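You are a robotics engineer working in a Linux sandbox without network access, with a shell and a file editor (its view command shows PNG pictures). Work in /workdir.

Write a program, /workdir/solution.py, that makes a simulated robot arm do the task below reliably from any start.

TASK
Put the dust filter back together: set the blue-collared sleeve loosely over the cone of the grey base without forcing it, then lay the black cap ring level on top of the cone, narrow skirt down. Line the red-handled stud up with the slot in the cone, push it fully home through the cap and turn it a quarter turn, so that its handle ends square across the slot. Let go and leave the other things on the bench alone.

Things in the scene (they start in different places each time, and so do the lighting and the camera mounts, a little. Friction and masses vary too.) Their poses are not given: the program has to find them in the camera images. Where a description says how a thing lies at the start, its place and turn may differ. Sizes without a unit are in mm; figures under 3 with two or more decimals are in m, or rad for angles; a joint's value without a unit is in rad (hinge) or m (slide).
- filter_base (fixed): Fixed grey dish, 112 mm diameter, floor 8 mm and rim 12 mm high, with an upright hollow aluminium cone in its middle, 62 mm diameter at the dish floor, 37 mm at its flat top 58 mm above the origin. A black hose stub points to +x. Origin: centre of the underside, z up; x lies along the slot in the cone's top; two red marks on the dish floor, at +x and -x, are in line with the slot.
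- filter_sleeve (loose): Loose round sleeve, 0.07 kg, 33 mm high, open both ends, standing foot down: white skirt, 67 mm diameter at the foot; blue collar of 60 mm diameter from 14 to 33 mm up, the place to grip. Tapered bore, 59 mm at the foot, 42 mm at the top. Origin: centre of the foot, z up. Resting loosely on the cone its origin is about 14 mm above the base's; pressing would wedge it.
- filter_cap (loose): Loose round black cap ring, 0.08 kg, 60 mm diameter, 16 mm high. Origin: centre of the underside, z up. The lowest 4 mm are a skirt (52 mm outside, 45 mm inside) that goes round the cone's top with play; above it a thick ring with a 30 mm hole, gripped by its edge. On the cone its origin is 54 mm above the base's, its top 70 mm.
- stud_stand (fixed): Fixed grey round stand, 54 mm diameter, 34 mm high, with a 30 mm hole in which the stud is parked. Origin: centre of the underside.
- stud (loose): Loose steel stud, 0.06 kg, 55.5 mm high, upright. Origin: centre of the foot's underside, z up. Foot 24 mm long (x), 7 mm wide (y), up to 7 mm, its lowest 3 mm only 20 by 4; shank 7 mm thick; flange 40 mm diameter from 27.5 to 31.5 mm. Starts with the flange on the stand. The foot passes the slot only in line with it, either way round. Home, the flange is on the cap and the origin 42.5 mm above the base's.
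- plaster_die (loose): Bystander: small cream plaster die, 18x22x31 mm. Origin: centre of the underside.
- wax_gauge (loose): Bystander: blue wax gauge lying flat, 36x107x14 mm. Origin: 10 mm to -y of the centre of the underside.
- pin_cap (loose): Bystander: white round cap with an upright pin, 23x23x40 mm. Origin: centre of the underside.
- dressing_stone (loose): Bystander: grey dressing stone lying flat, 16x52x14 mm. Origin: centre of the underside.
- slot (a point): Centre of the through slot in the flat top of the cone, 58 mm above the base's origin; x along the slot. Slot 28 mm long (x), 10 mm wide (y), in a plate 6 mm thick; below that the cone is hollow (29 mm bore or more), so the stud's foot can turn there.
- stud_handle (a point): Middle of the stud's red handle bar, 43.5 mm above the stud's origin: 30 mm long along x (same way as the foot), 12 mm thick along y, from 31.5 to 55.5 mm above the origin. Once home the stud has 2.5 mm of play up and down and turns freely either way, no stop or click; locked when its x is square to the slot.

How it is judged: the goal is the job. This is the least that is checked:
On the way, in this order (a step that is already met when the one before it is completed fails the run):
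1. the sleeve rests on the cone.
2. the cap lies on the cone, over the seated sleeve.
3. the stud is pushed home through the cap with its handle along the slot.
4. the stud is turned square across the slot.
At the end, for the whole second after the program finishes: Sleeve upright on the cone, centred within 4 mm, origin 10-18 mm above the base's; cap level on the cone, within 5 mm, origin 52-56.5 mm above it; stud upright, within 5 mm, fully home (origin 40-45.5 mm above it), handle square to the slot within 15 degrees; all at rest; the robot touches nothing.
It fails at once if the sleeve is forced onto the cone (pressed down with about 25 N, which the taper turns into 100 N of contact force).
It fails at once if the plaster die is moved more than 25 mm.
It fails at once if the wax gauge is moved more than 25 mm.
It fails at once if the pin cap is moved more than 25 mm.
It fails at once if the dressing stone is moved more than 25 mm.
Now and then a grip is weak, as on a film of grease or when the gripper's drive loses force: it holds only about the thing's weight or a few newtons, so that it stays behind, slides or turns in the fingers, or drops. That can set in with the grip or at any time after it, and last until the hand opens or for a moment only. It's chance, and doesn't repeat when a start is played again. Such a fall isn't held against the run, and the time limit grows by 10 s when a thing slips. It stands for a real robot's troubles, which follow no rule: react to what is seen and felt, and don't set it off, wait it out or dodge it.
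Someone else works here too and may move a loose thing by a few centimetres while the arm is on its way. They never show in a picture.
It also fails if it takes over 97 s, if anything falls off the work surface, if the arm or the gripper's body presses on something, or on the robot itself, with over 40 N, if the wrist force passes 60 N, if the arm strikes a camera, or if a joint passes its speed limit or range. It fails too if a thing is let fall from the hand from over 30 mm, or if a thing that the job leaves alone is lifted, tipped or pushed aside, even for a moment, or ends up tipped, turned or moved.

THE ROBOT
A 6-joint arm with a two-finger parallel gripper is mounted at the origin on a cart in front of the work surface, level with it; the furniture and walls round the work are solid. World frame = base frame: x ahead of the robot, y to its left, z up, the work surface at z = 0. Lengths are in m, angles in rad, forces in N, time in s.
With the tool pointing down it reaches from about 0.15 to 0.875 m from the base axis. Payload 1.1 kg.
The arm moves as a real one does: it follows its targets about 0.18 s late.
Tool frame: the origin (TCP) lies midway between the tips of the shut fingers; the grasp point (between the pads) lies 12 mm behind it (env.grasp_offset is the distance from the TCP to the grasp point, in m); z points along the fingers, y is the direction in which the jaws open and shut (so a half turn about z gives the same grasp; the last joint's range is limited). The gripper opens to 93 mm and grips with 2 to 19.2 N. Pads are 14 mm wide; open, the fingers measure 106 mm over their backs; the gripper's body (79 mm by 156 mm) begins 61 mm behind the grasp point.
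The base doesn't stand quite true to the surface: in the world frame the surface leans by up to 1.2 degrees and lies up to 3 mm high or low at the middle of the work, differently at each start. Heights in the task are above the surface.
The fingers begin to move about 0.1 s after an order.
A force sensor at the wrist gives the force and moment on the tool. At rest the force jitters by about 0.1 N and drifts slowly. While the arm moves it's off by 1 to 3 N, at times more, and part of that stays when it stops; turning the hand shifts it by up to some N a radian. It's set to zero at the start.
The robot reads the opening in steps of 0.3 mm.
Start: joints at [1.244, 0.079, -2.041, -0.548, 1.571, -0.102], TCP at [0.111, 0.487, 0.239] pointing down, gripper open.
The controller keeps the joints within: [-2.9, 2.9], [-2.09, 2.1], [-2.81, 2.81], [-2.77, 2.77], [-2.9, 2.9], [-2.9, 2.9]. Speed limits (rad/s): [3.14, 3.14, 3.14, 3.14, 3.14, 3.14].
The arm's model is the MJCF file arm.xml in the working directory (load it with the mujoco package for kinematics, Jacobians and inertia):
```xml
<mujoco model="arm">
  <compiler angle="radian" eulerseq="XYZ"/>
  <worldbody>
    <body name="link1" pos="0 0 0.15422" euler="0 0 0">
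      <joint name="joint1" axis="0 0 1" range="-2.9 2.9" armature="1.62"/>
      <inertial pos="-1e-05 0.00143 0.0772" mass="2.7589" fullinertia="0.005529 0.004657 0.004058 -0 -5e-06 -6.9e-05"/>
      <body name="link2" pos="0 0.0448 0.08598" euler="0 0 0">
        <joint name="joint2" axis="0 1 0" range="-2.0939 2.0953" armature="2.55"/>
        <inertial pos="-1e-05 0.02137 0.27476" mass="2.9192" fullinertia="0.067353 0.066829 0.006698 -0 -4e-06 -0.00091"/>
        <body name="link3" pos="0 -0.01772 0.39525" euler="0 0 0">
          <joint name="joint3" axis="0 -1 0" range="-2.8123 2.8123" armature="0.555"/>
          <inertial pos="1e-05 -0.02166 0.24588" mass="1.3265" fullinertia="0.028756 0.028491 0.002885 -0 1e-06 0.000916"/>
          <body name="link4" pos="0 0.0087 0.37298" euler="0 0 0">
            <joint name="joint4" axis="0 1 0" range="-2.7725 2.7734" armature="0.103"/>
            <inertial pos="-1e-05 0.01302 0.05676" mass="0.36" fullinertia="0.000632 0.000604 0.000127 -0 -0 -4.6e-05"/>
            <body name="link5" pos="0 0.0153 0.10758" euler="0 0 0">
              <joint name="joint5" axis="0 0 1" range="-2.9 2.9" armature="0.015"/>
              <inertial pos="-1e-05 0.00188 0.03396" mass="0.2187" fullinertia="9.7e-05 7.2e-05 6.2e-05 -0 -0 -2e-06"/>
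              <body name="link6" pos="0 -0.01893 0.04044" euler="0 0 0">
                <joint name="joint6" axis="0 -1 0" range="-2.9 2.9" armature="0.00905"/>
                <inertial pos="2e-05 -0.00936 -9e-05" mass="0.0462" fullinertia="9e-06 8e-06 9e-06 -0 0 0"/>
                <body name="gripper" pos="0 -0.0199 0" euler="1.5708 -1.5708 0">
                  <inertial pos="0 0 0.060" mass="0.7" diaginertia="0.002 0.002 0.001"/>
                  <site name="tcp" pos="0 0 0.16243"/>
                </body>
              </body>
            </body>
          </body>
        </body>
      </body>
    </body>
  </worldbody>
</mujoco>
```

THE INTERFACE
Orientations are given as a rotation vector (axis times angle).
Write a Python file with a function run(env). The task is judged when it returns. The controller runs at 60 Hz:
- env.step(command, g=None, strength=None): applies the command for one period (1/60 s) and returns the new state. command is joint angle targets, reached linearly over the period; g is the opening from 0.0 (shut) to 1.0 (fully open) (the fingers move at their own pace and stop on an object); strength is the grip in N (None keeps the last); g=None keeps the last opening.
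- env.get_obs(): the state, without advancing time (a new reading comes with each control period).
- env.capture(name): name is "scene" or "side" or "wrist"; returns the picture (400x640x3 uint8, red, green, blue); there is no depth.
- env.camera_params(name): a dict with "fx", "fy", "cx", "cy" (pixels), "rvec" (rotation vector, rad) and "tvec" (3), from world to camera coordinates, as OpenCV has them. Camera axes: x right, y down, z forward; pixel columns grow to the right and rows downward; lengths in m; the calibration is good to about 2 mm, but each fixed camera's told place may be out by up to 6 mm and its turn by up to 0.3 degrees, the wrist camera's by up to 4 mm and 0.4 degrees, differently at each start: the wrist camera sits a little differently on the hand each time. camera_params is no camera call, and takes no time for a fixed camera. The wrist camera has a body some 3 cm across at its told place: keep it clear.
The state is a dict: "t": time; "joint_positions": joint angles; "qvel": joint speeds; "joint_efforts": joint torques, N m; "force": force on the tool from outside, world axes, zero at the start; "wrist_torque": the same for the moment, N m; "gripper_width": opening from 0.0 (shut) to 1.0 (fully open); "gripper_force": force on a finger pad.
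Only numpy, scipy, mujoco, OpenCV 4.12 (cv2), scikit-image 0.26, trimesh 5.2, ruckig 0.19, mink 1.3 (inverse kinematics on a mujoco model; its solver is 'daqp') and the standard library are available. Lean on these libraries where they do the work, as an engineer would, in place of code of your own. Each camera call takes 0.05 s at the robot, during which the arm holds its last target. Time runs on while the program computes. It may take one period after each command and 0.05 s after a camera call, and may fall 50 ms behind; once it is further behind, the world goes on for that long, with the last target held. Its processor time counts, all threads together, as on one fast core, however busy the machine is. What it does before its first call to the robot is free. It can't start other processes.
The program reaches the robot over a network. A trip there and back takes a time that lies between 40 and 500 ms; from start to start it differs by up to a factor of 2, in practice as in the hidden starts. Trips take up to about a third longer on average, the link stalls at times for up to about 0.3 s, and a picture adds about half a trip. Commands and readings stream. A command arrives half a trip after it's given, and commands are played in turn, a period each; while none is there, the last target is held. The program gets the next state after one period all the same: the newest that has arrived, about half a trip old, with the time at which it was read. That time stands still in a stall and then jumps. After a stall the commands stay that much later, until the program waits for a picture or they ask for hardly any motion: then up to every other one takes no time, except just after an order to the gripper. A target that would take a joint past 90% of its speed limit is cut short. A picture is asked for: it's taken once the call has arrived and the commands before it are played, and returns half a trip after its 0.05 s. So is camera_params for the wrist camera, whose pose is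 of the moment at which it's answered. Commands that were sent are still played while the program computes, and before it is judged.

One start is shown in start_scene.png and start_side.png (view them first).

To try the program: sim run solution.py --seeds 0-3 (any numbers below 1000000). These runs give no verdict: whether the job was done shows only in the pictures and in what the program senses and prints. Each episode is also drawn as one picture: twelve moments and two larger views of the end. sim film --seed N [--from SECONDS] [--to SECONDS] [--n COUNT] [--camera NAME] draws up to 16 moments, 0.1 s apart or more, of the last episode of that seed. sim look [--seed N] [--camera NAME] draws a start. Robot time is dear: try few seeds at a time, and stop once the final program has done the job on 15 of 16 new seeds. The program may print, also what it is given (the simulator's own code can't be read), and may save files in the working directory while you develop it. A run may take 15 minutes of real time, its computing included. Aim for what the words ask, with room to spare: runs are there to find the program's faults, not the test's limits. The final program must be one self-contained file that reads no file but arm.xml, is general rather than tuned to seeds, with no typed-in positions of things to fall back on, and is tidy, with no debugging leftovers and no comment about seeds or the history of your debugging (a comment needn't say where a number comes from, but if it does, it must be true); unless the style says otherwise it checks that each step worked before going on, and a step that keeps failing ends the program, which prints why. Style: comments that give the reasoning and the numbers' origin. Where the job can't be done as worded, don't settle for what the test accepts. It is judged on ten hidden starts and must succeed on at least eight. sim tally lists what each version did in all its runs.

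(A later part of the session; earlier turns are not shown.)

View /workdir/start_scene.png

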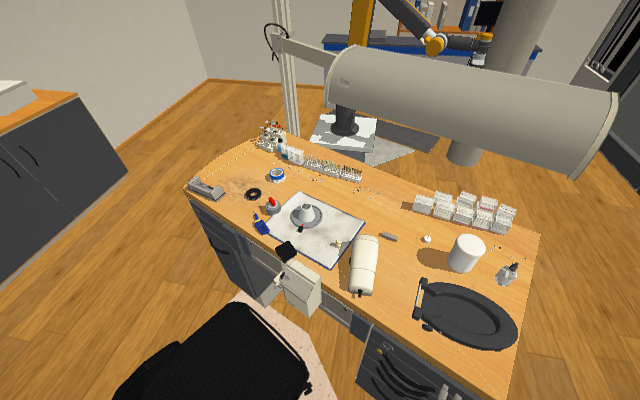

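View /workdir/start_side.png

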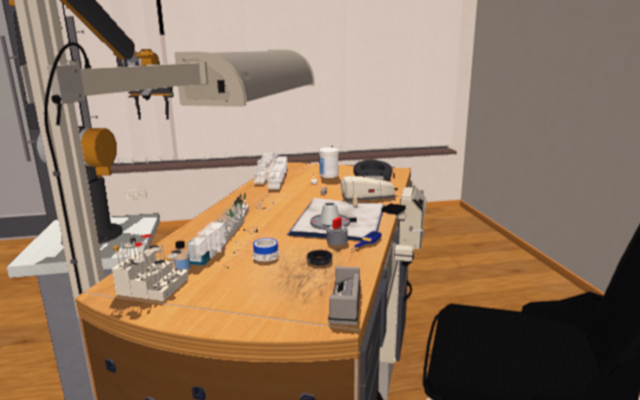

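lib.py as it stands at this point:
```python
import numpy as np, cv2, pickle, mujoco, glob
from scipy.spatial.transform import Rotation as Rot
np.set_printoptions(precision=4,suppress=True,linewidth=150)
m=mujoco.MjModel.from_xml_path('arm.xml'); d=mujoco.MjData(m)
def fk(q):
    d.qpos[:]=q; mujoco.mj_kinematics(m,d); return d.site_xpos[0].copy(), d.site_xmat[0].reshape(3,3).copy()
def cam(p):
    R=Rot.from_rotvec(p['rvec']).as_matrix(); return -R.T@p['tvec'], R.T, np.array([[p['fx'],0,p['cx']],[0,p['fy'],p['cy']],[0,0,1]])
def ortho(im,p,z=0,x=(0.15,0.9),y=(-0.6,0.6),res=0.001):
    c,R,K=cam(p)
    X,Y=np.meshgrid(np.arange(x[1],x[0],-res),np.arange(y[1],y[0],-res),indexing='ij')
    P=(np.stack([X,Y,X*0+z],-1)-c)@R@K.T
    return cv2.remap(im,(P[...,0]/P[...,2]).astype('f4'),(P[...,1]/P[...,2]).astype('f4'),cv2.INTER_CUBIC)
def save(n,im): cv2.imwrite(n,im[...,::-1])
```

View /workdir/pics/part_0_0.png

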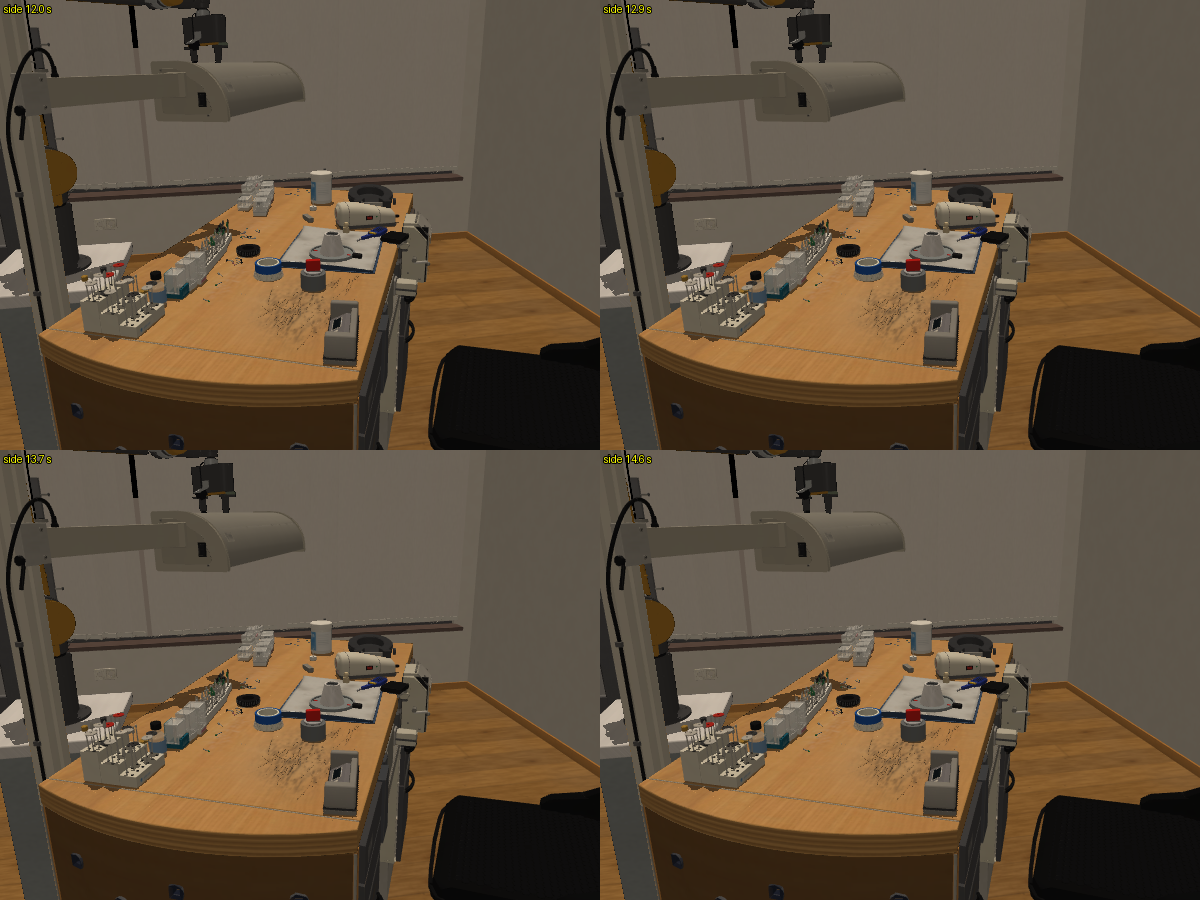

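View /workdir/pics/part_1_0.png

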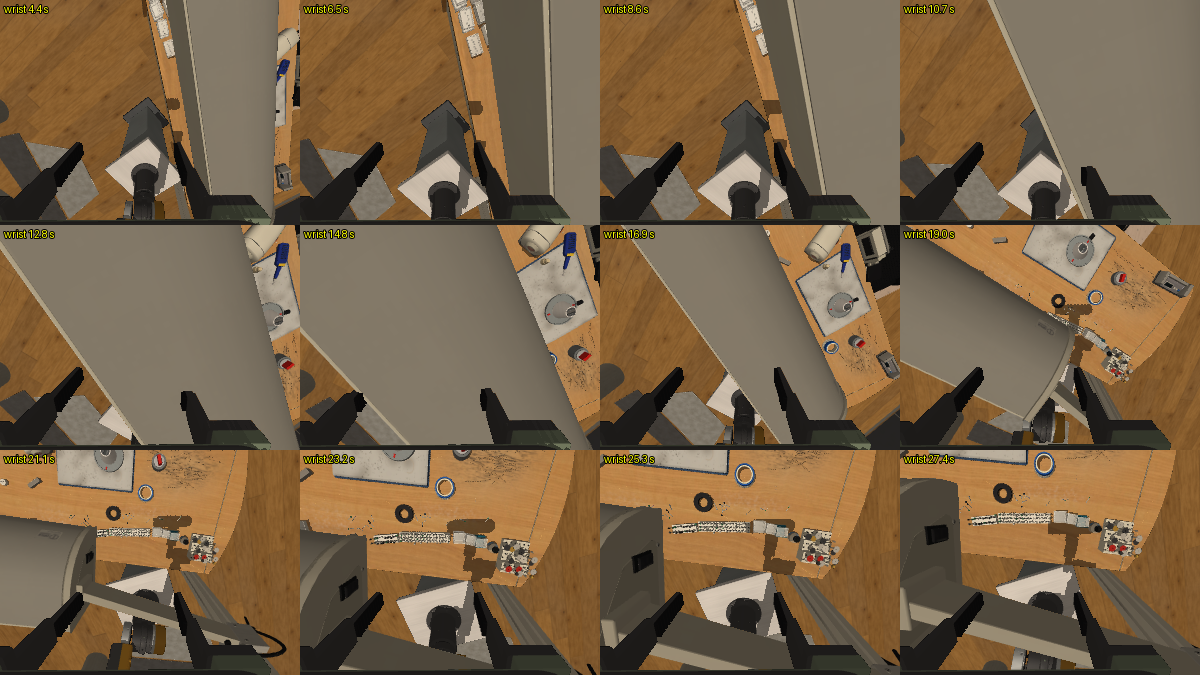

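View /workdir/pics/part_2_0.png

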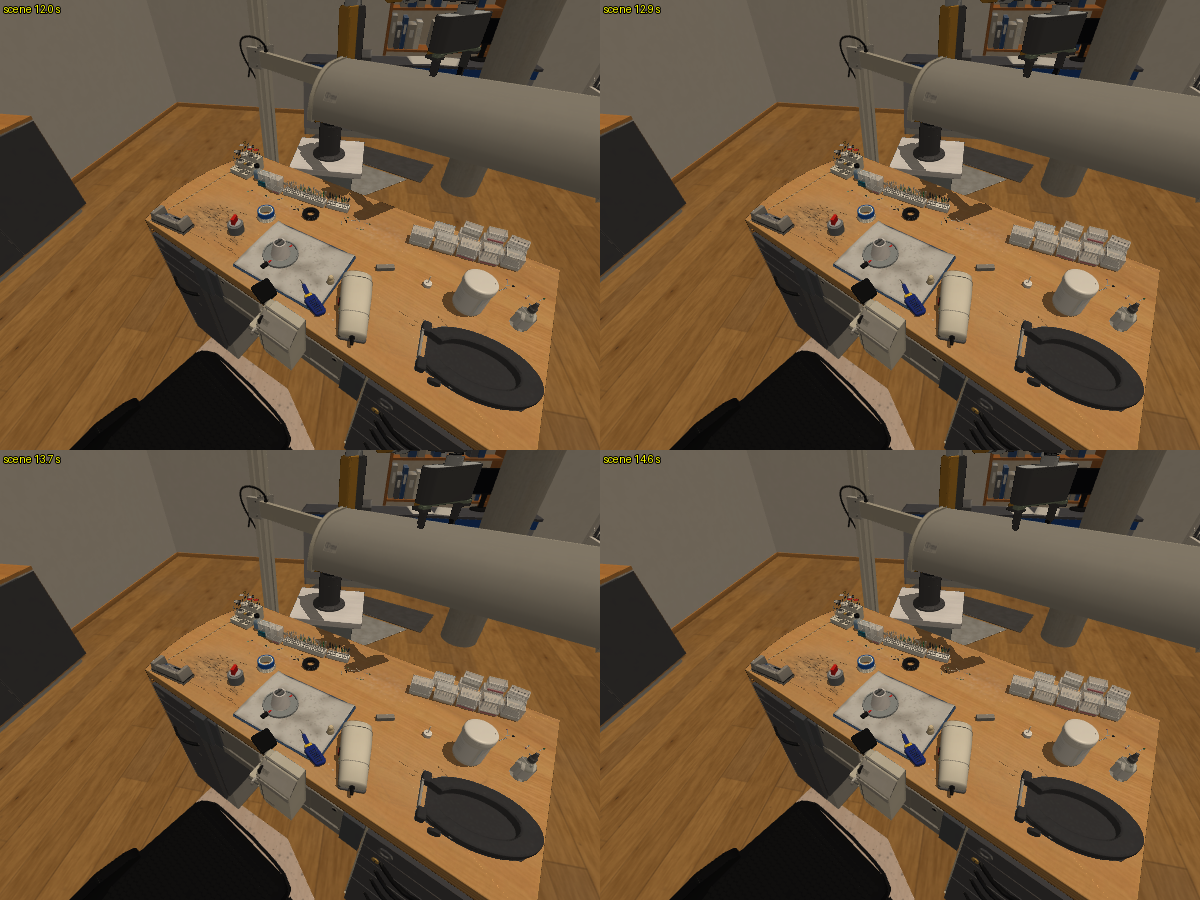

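```bash
cd /workdir; mkdir -p looks; for s in $(seq 4 51); do f=$(sim look --seed $s | awk '{print $2}'); mv $f looks/s$s.png; done
python - <<'E'
from lib import *
D=pickle.load(open('d/p130575.pkl','rb')); ref,p=D['scene']
sift=cv2.SIFT_create(4000,contrastThreshold=0.01)
mask=np.zeros((800,1280),'u1'); cv2.fillPoly(mask,[np.array([[160,195],[270,115],[570,230],[550,400],[400,390]])*2],255)
def f(im): return sift.detectAndCompute(cv2.resize(cv2.cvtColor(im,cv2.COLOR_RGB2GRAY),None,fx=2,fy=2),mask)
k0,d0=f(ref);o=[];W={}
for s in range(4,52):
    im=cv2.imread(f'looks/s{s}.png')[...,::-1].copy(); k,dd=f(im)
    M=[a for a,b in cv2.BFMatcher().knnMatch(dd,d0,2) if a.distance<.8*b.distance]
    H,i=cv2.findHomography(np.float32([k[a.queryIdx].pt for a in M])/2,np.float32([k0[a.trainIdx].pt for a in M])/2,cv2.RANSAC,1.5)
    w=cv2.warpPerspective(im,H,(640,400),flags=cv2.INTER_CUBIC); W[s]=(w,p)
    t=ortho(w,p,x=(.3,.8),y=(-.45,.3),res=.0028)
    o.append(t)
pickle.dump(W,open('d/warped.pkl','wb'))
save('o.png',np.vstack([np.hstack(o[i:i+6]) for i in range(0,48,6)]))
E
```

View /workdir/o.png

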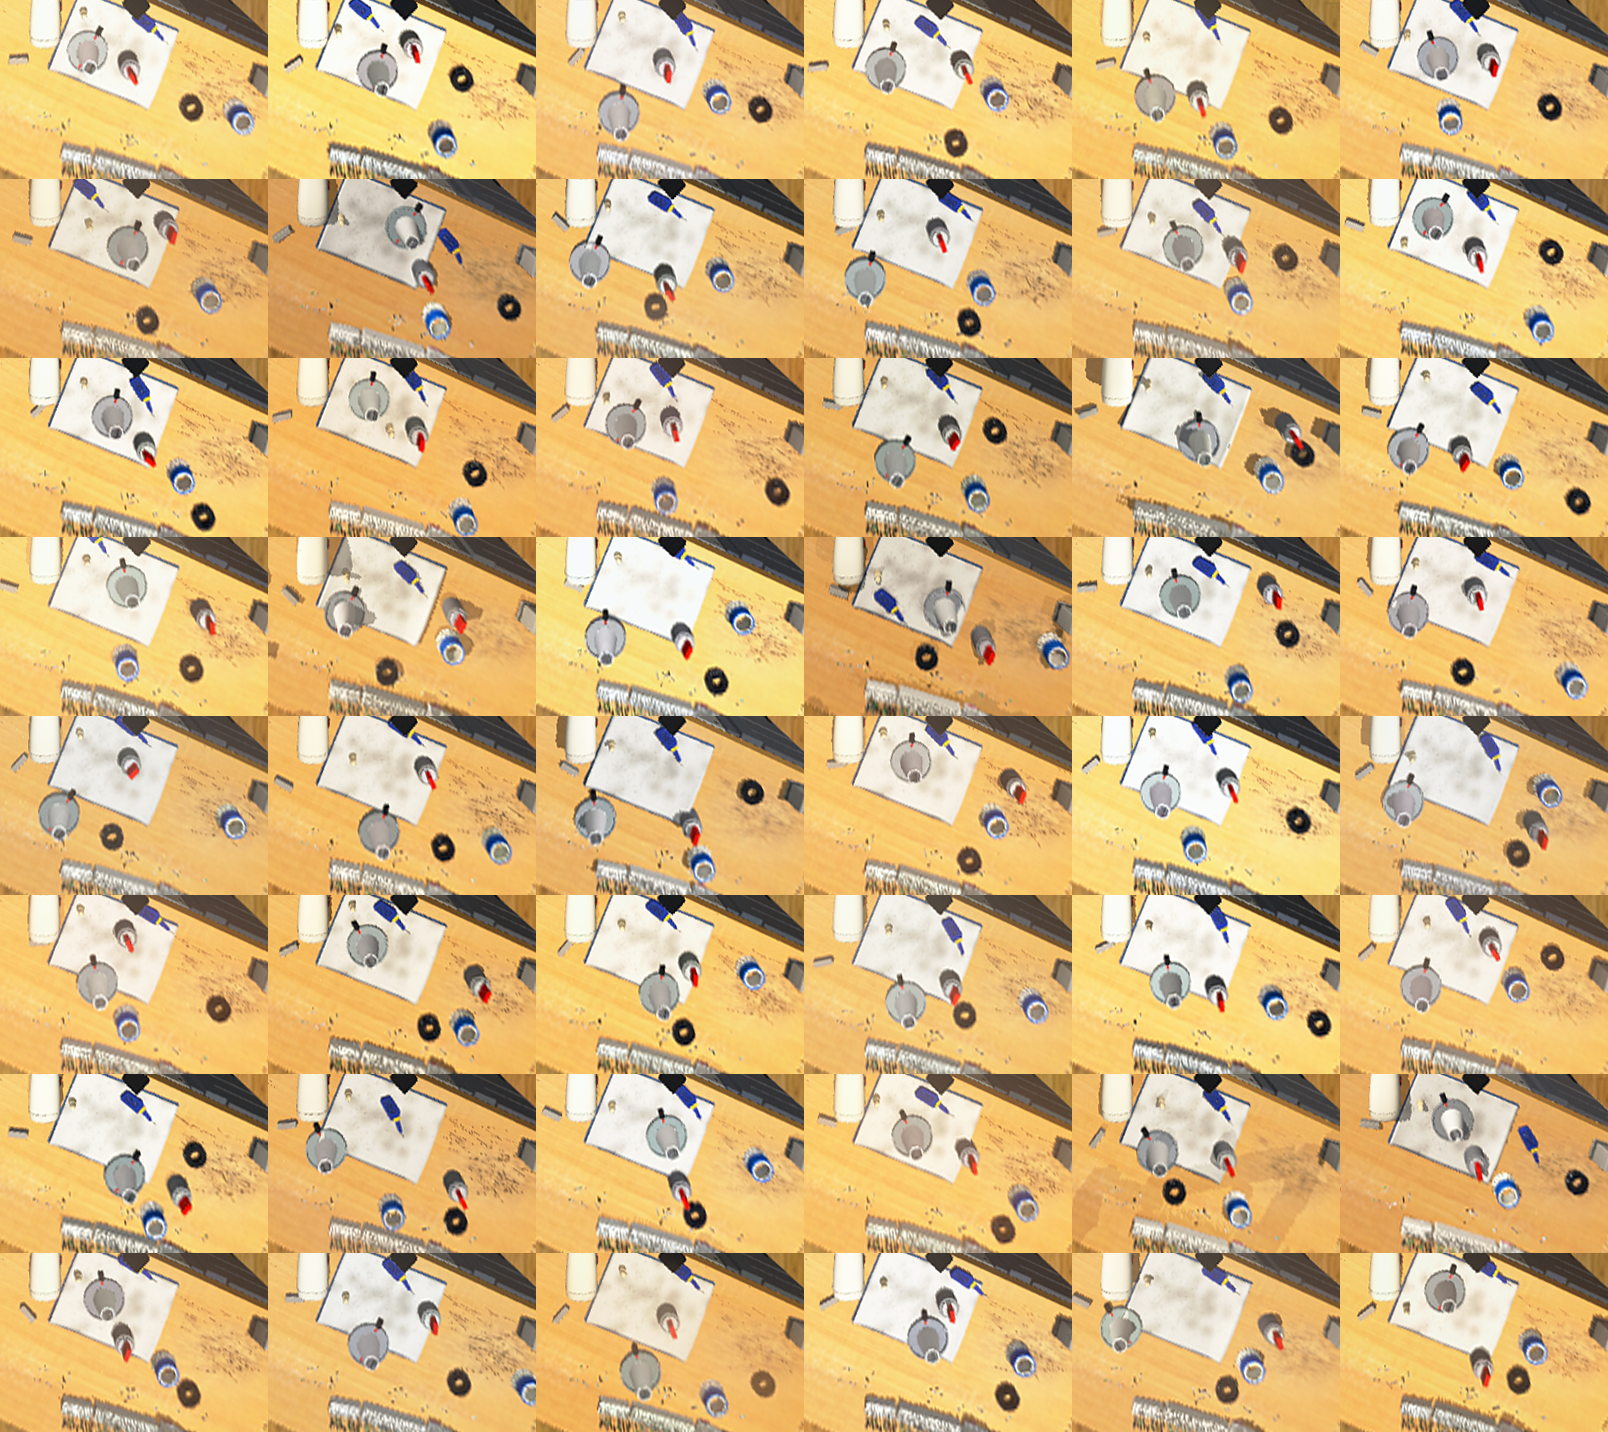

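```bash
cd /workdir; python - <<'E'
s=open('probe2.py').read()
s=s[:s.index('def run')]+'''
A=np.array([.11,-.27]);B=np.array([.325,.025])
def clear(q):
    fk(q);out=[]
    for a,b in((2,3),(3,4),(4,6)):
        P=np.linspace(d.xpos[a],d.xpos[b],40); u=B-A
        t=np.clip((P[:,:2]-A)@u/(u@u),0,1); h=np.linalg.norm(P[:,:2]-A-t[:,None]*u,axis=1)
        out.append(np.hypot(np.maximum(h-.01,0),np.maximum(abs(P[:,2]-.418)-.032,0)).min())
    return np.array(out)
def run(env):
    o=env.get_obs(); S={'q':o['joint_positions'],'c':np.array([0.4993,1.346,0.238,0,0])}; L=[]
    def go(c,T,guard=False,pic=True):
        c0=S['c'];n=int(T*60);e0=None
        for i in range(1,n+1):
            s=i/n; s=s*s*(3-2*s) if not guard else s
            r,a,z,yaw,tilt=S['c']=c0+(np.array(c)-c0)*s
            S['q']=ik(np.array([r*np.cos(a),r*np.sin(a),z]),Rot.from_euler('ZYZ',[a,tilt,yaw]).as_matrix()@np.diag([1,-1,-1]),S['q'])
            o=env.step(S['q']); LOG.append((S['q'].copy(),o))
            if guard:
                d.qpos[:]=o['joint_positions'];mujoco.mj_forward(m,d);e=o['joint_efforts']-d.qfrc_bias
                if i==60:e0=e
                if i%60==0: print(round(r,3),clear(o['joint_positions']),e[:3])
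                if i>60 and abs(e-e0)[:3].max()>3:
                    print('contact',r,clear(o['joint_positions']),e-e0); go(c0,1.0); return True
        if pic:
            for i in range(25): o=env.step(S['q']); LOG.append((S['q'].copy(),o))
            im=env.capture('wrist');p=env.camera_params('wrist');L.append((im,p,env.get_obs()['joint_positions']))
            print(c,o['t'],clear(S['q']),1000*(fk(L[-1][2])[0]-fk(S['q'])[0]))
            pickle.dump((L,LOG),open('d/views0.pkl','wb'))
    LOG=[]
    go((.5,1.25,.56,0,0),1.3,pic=False); go((.62,-.3,.56,0,0),2,pic=False); go((.68,-.3,.25,0,0),1.5)
    go((.65,-.1,.12,0,0),1.2);go((.65,-.1,.12,1.57,0),1.3);go((.65,-.1,.12,-1.57,0),2.2);go((.63,-.1,.085,0,0),1.3)
    go((.61,-.39,.09,0,0),1.2);go((.5,-.33,.08,0,.55),1.5)
    go((.62,-.45,.12,0,0),1.5);go((.57,-.45,.12,0,0),1)
    go((.47,-.45,.12,0,0),16,True)
'''
open('probe3.py','w').write(s)
E
python - <<'E'
from probe3 import *
q=np.array([0,.5,-2,-1,1.57,0])
for r,a,z,yaw,tilt in [(.62,-.3,.56,0,0),(.68,-.3,.25,0,0),(.63,-.1,.085,0,0),(.61,-.39,.09,0,0),(.5,-.33,.08,0,.55),(.57,-.45,.12,0,0),(.52,-.45,.12,0,0),(.47,-.45,.12,0,0)]:
  for k in range(3): q=ik(np.array([r*np.cos(a),r*np.sin(a),z]),Rot.from_euler('ZYZ',[a,tilt,yaw]).as_matrix()@np.diag([1,-1,-1]),q)
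  print(q,clear(q))
E
```

```text
[-0.382  0.327 -0.839  0.404  1.571 -0.082] [0.168 0.2   0.364]
[-0.375  0.484 -1.468 -0.381  1.571 -0.075] [0.124 0.096 0.246]
[-0.181  0.618 -1.786 -0.833  1.571 -0.081] [0.098 0.021 0.19 ]
[-0.474  0.574 -1.85  -0.853  1.571 -0.084] [0.092 0.041 0.213]
[-0.415  0.535 -1.777 -0.192  1.527 -0.072] [0.107 0.049 0.208]
[-0.54   0.442 -1.963 -0.834  1.571 -0.09 ] [0.128 0.03  0.17 ]
[-0.548  0.349 -2.113 -0.892  1.571 -0.098] [0.155 0.005 0.125]
[-0.559  0.255 -2.257 -0.941  1.571 -0.109] [0.18  0.    0.087]
```

```bash
cd /workdir; python - <<'E'
s=open('probe3.py').read()
s=s[:s.index('    go((.65,-.1,.12,0,0)')]+'''    go((.64,-.45,.12,0,0),1.3)
    hit=go((.55,-.45,.12,0,0),12,True)
    t=.5 if hit else 0
    go((.65,-.1,.12,0,t),1.3);go((.65,-.1,.12,1.57,t),1.3);go((.65,-.1,.12,-1.57,t),2.2);go((.63,-.1,.085,0,t),1.3)
    go((.61,-.39,.09,0,t),1.2);go((.5,-.33,.09,0,.75),1.5)
'''
open('probe3.py','w').write(s)
E
sim run probe3.py --seeds 0
```

```text
seed 0: ran (34.65 s, 0.05 s of it while the program computed)
  peaks (forces smoothed over 0.04 s; joint_speed as a share of its limit): {'wrist_N': 0.95, 'joint_speed': 0.68}
  printed:
    (0.68, -0.3, 0.25, 0, 0) 5.175 [0.124 0.096 0.246] [ 0.043 -0.02   0.376]
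    (0.64, -0.45, 0.12, 0, 0) 7.1667 [0.09  0.058 0.235] [0.128 0.091 0.164]
    0.633 [0.093 0.056 0.23 ] [-1.542 -2.73  -1.042]
    0.625 [0.097 0.054 0.223] [-1.542 -2.754 -1.041]
    0.618 [0.101 0.051 0.216] [-1.544 -2.737 -1.046]
    0.61 [0.106 0.049 0.209] [-1.543 -2.757 -1.046]
    0.602 [0.11  0.046 0.202] [-1.531 -2.721 -1.029]
    0.595 [0.114 0.043 0.195] [-1.55  -2.722 -1.019]
    0.588 [0.118 0.04  0.188] [-1.538 -2.726 -1.047]
    0.58 [0.122 0.036 0.181] [-1.53  -2.717 -1.047]
    0.572 [0.126 0.033 0.174] [-1.534 -2.708 -1.024]
    0.565 [0.13  0.029 0.167] [-1.519 -2.709 -1.025]
    0.558 [0.134 0.025 0.16 ] [-1.523 -2.69  -1.024]
    0.55 [0.138 0.021 0.153] [-1.526 -2.705 -1.029]
    (0.55, -0.45, 0.12, 0, 0) 19.8583 [0.139 0.021 0.152] [ 0.01   0.001 -0.01 ]
    (0.65, -0.1, 0.12, 0, 0) 21.85 [0.106 0.033 0.192] [-0.07  -0.307  0.056]
    (0.65, -0.1, 0.12, 1.57, 0) 23.8417 [0.106 0.033 0.192] [-0.009 -0.015  0.003]
    (0.65, -0.1, 0.12, -1.57, 0) 26.7333 [0.106 0.033 0.192] [-0.009 -0.02   0.002]
    (0.63, -0.1, 0.085, 0, 0) 28.9 [0.098 0.021 0.19 ] [0.138 0.111 0.121]
    (0.61, -0.39, 0.09, 0, 0) 30.7917 [0.092 0.041 0.213] [ 0.119  0.268 -0.024]
    (0.5, -0.33, 0.09, 0, 0.75) 32.9833 [0.082 0.064 0.253] [-0.011 -0.043  0.087]
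seed 0 drawn, picture: /workdir/pics/film_6_0.png
1 run
```

```bash
cd /workdir; python - <<'E'
from lib import *
L,LOG=pickle.load(open('d/views0.pkl','rb'))
o=[l[0] for l in L]
save('o.png',np.vstack([np.hstack(o[i:i+3]) for i in range(0,9,3)]))
save('a.png',cv2.resize(o[6][60:330,130:450],None,fx=4,fy=4,interpolation=cv2.INTER_CUBIC))
for im,p,q in L:
    P,R=fk(q); c,Rc,K=cam(p); print(R.T@(c-P)*1000,Rot.from_matrix(R.T@Rc).as_rotvec())
for q,o in LOG[60:420:12]: print(o['t'],fk(q)[0],fk(o['joint_positions'])[0],o['force'])
E
```

View /workdir/o.png

View /workdir/a.png

View /workdir/pics/film_6_0.png

```text
[  82.1204   23.6738 -142.0051] [-0.2499 -0.25    1.5559]
[  82.1205   23.6735 -142.005 ] [-0.2499 -0.25    1.5559]
[  82.1202   23.6745 -142.0051] [-0.2499 -0.25    1.5559]
[  82.1179   23.6894 -142.0081] [-0.2499 -0.25    1.5559]
[  82.12     23.6739 -142.003 ] [-0.2499 -0.25    1.5559]
[  82.121    23.6742 -142.0041] [-0.2499 -0.25    1.5559]
[  82.1204   23.6738 -142.0057] [-0.2499 -0.25    1.5559]
[  82.1198   23.6737 -142.0041] [-0.2499 -0.25    1.5559]
[  82.1196   23.6743 -142.0059] [-0.2499 -0.25    1.5559]
0.975 [0.1521 0.4762 0.5208] [0.1403 0.4813 0.437 ] [-1.1781 -0.2351 -0.4698]
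1.175 [0.1571 0.4747 0.5562] [0.1492 0.4776 0.5035] [ 0.1768 -0.6337  0.2875]
1.375 [0.1652 0.4732 0.56  ] [0.1552 0.4752 0.5465] [ 0.0206  0.7856 -0.3049]
1.575 [0.2095 0.4629 0.56  ] [0.1619 0.4733 0.5588] [-0.954   0.4105  0.0283]
1.775 [0.2839 0.4355 0.56  ] [0.1962 0.4661 0.5599] [-0.9841  1.3166 -0.4272]
1.975 [0.3746 0.3823 0.56  ] [0.2616 0.4448 0.56  ] [-0.3184 -0.5111 -0.0366]
2.175 [0.4647 0.2989 0.56  ] [0.3477 0.4003 0.5599] [-1.2497  0.5729  0.0122]
2.375 [0.5378 0.1902 0.56  ] [0.4388 0.3266 0.5598] [-0.5838 -0.0907  0.0053]
2.575 [0.5834 0.0699 0.56  ] [0.5178 0.2255 0.5597] [ 0.1522 -0.3141  0.4383]
2.775 [ 0.6008 -0.0434  0.56  ] [0.5721 0.108  0.5596] [ 2.4567  0.2854 -2.1083]
2.975 [ 0.5993 -0.1312  0.56  ] [ 0.5976 -0.0083  0.5595] [ 1.6246 -1.4342  0.1287]
3.175 [ 0.5931 -0.1784  0.56  ] [ 0.6009 -0.1045  0.5595] [ 0.3971 -1.8283 -0.9341]
3.375 [ 0.5933 -0.1835  0.5547] [ 0.5951 -0.1644  0.5594] [ 0.1437 -2.3849 -0.4705]
3.575 [ 0.5989 -0.1853  0.5244] [ 0.5938 -0.1813  0.5569] [ 0.5958 -1.3816  0.5002]
3.775 [ 0.608  -0.1881  0.475 ] [ 0.5986 -0.1841  0.5325] [ 0.7313 -1.5575  0.7802]
3.975 [ 0.6191 -0.1915  0.4153] [ 0.6067 -0.1873  0.4893] [ 0.3905 -1.2507  0.1537]
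4.175 [ 0.6304 -0.195   0.3542] [ 0.6164 -0.1912  0.435 ] [ 0.6585 -2.1428  0.3946]
4.375 [ 0.6403 -0.1981  0.3004] [ 0.6276 -0.1947  0.3741] [-0.1702 -0.0108  0.0401]
4.575 [ 0.6473 -0.2002  0.2628] [ 0.6377 -0.1978  0.3178] [ 0.7209 -0.8101 -0.8085]
4.775 [ 0.6496 -0.201   0.25  ] [ 0.645  -0.2001  0.2748] [ 0.2189 -1.8204 -0.1985]
4.975 [ 0.6496 -0.201   0.25  ] [ 0.6486 -0.201   0.254 ] [ 0.6416 -1.4073 -0.6569]
5.175 [ 0.6496 -0.201   0.25  ] [ 0.6497 -0.2011  0.2513] [ 0.3839 -1.4461  0.0426]
5.65 [ 0.6453 -0.2064  0.2417] [ 0.6496 -0.201   0.2501] [ 0.4525 -1.0797  0.246 ]
5.85 [ 0.6339 -0.2199  0.2207] [ 0.6471 -0.2035  0.2445] [ 1.0308 -0.973   0.0761]
6.05 [ 0.6184 -0.2373  0.1925] [ 0.6374 -0.2157  0.2266] [ 0.7765 -0.9561  0.3594]
6.25 [ 0.6015 -0.2547  0.1629] [ 0.6231 -0.2322  0.2005] [-0.0004 -1.3216  0.3618]
6.45 [ 0.5867 -0.2689  0.1376] [ 0.6066 -0.2496  0.1713] [ 0.5165 -0.8093 -0.2376]
6.65 [ 0.5776 -0.2772  0.1222] [ 0.591  -0.2647  0.1446] [ 1.2507 -1.5037 -0.378 ]
6.85 [ 0.5763 -0.2784  0.12  ] [ 0.5801 -0.2747  0.1264] [ 1.1805 -1.3648  0.2703]
7.05 [ 0.5763 -0.2784  0.12  ] [ 0.5769 -0.2779  0.1209] [ 0.5884 -1.4932 -0.012 ]
```

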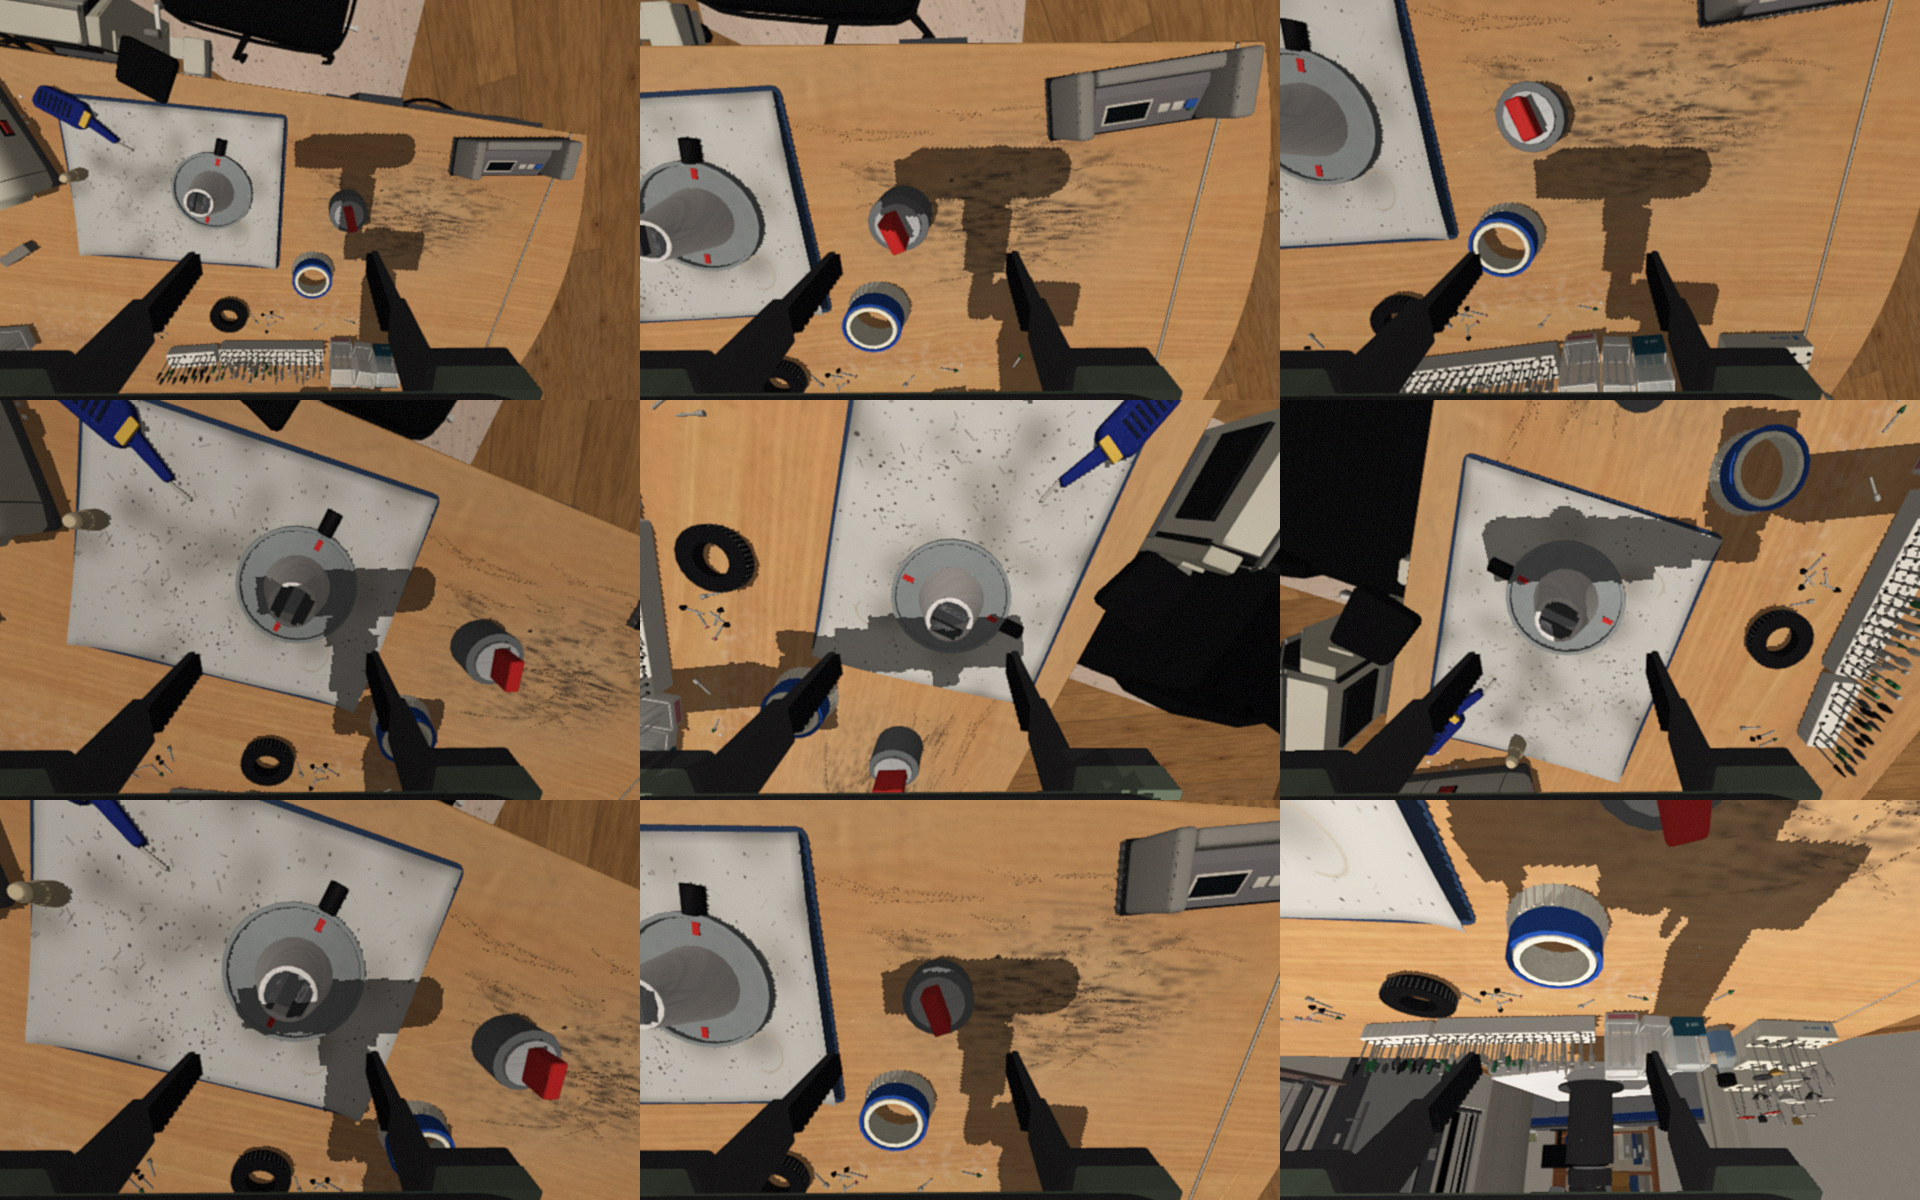

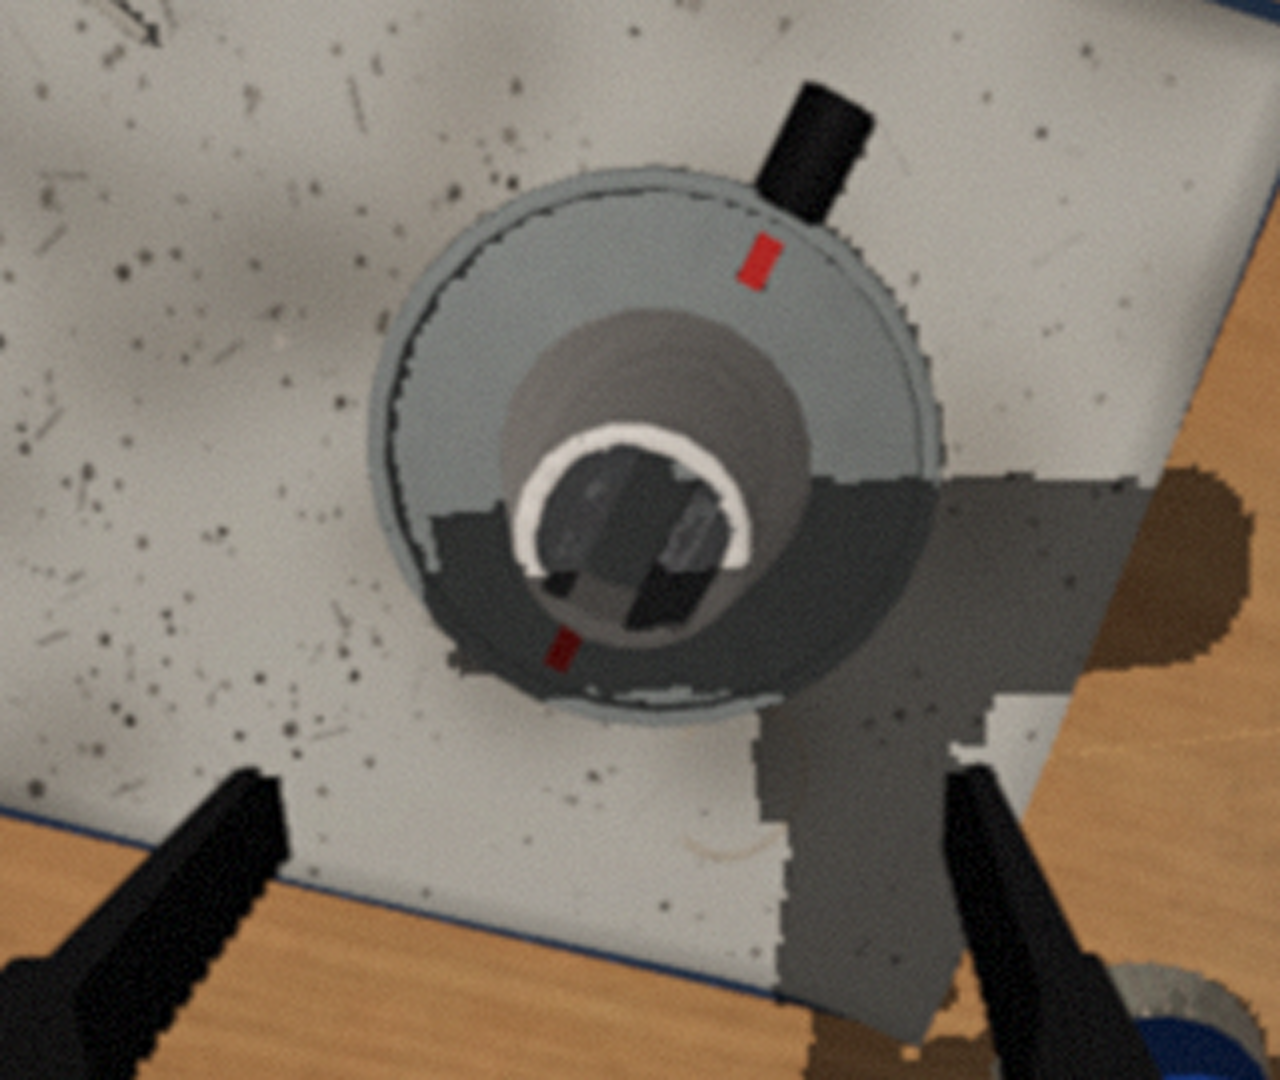

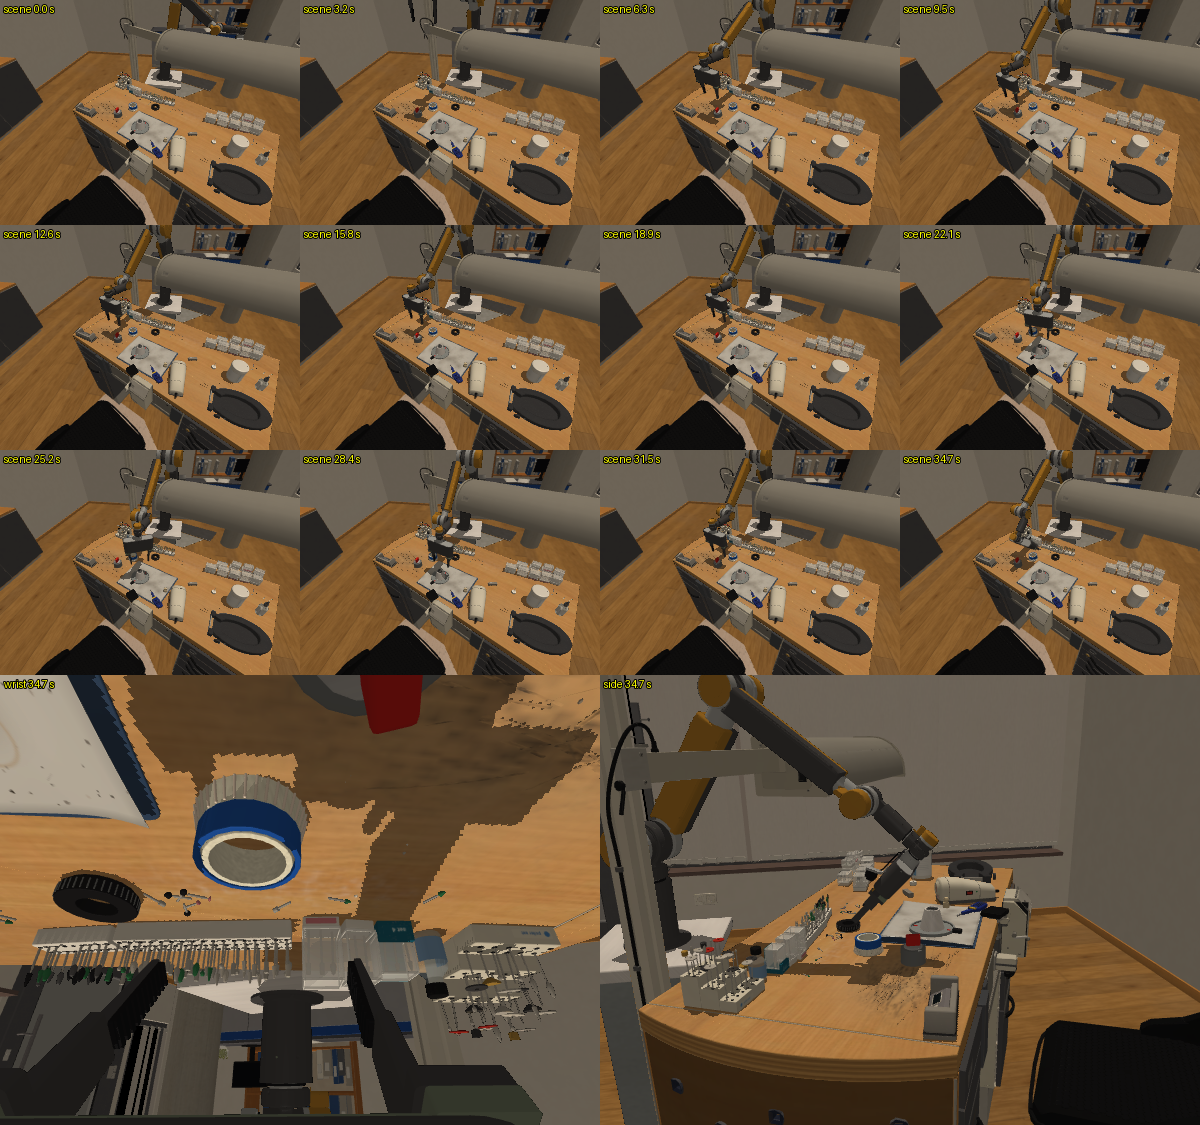

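```bash
cd /workdir; python - <<'E'
s=open('probe3.py').read().replace('views0','views1')
s=s[:s.index('    go((.64,-.45,.12,0,0)')]+'''    go((.56,-.45,.12,0,0),1.3)
    hit=go((.47,-.45,.12,0,0),12,True)
    go((.64,-.1,.12,0,0),2)
    hit2=go((.64,.3,.12,0,0),24,True)
    if not (hit or hit2):
        go((.56,.27,.12,0,0),1.3);go((.56,.27,.1,1.57,0),1.3);go((.56,.27,.1,-1.57,0),2.2);go((.54,.27,.085,0,0),1.3)
        go((.65,-.17,.09,0,0),1.5);go((.52,-.44,.08,0,0),1.5);go((.48,-.08,.07,0,0),1.5)
'''
open('probe4.py','w').write(s)
E
sim run probe4.py --seeds 1
```

```text
seed 1: stopped at 9.49 s: the arm or the gripper's body pressed on something with over 40 N (arm forearm on bench_lamp_c0) (9.49 s)
  peaks (forces smoothed over 0.04 s; joint_speed as a share of its limit): {'wrist_N': 0.94, 'joint_speed': 0.36}
  printed:
    (0.68, -0.3, 0.25, 0, 0) 5.175 [0.124 0.096 0.246] [ 0.043 -0.022  0.364]
    (0.56, -0.45, 0.12, 0, 0) 7.175 [0.134 0.026 0.161] [0.139 0.047 0.147]
    0.552 [0.137 0.023 0.156] [-1.279 -2.588 -0.982]
    contact 0.546875 [0.139 0.021 0.151] [ 0.351 -1.249 -3.218 -0.012 -0.001  0.004]
seed 1 drawn, picture: /workdir/pics/film_7_1.png
1 run
```

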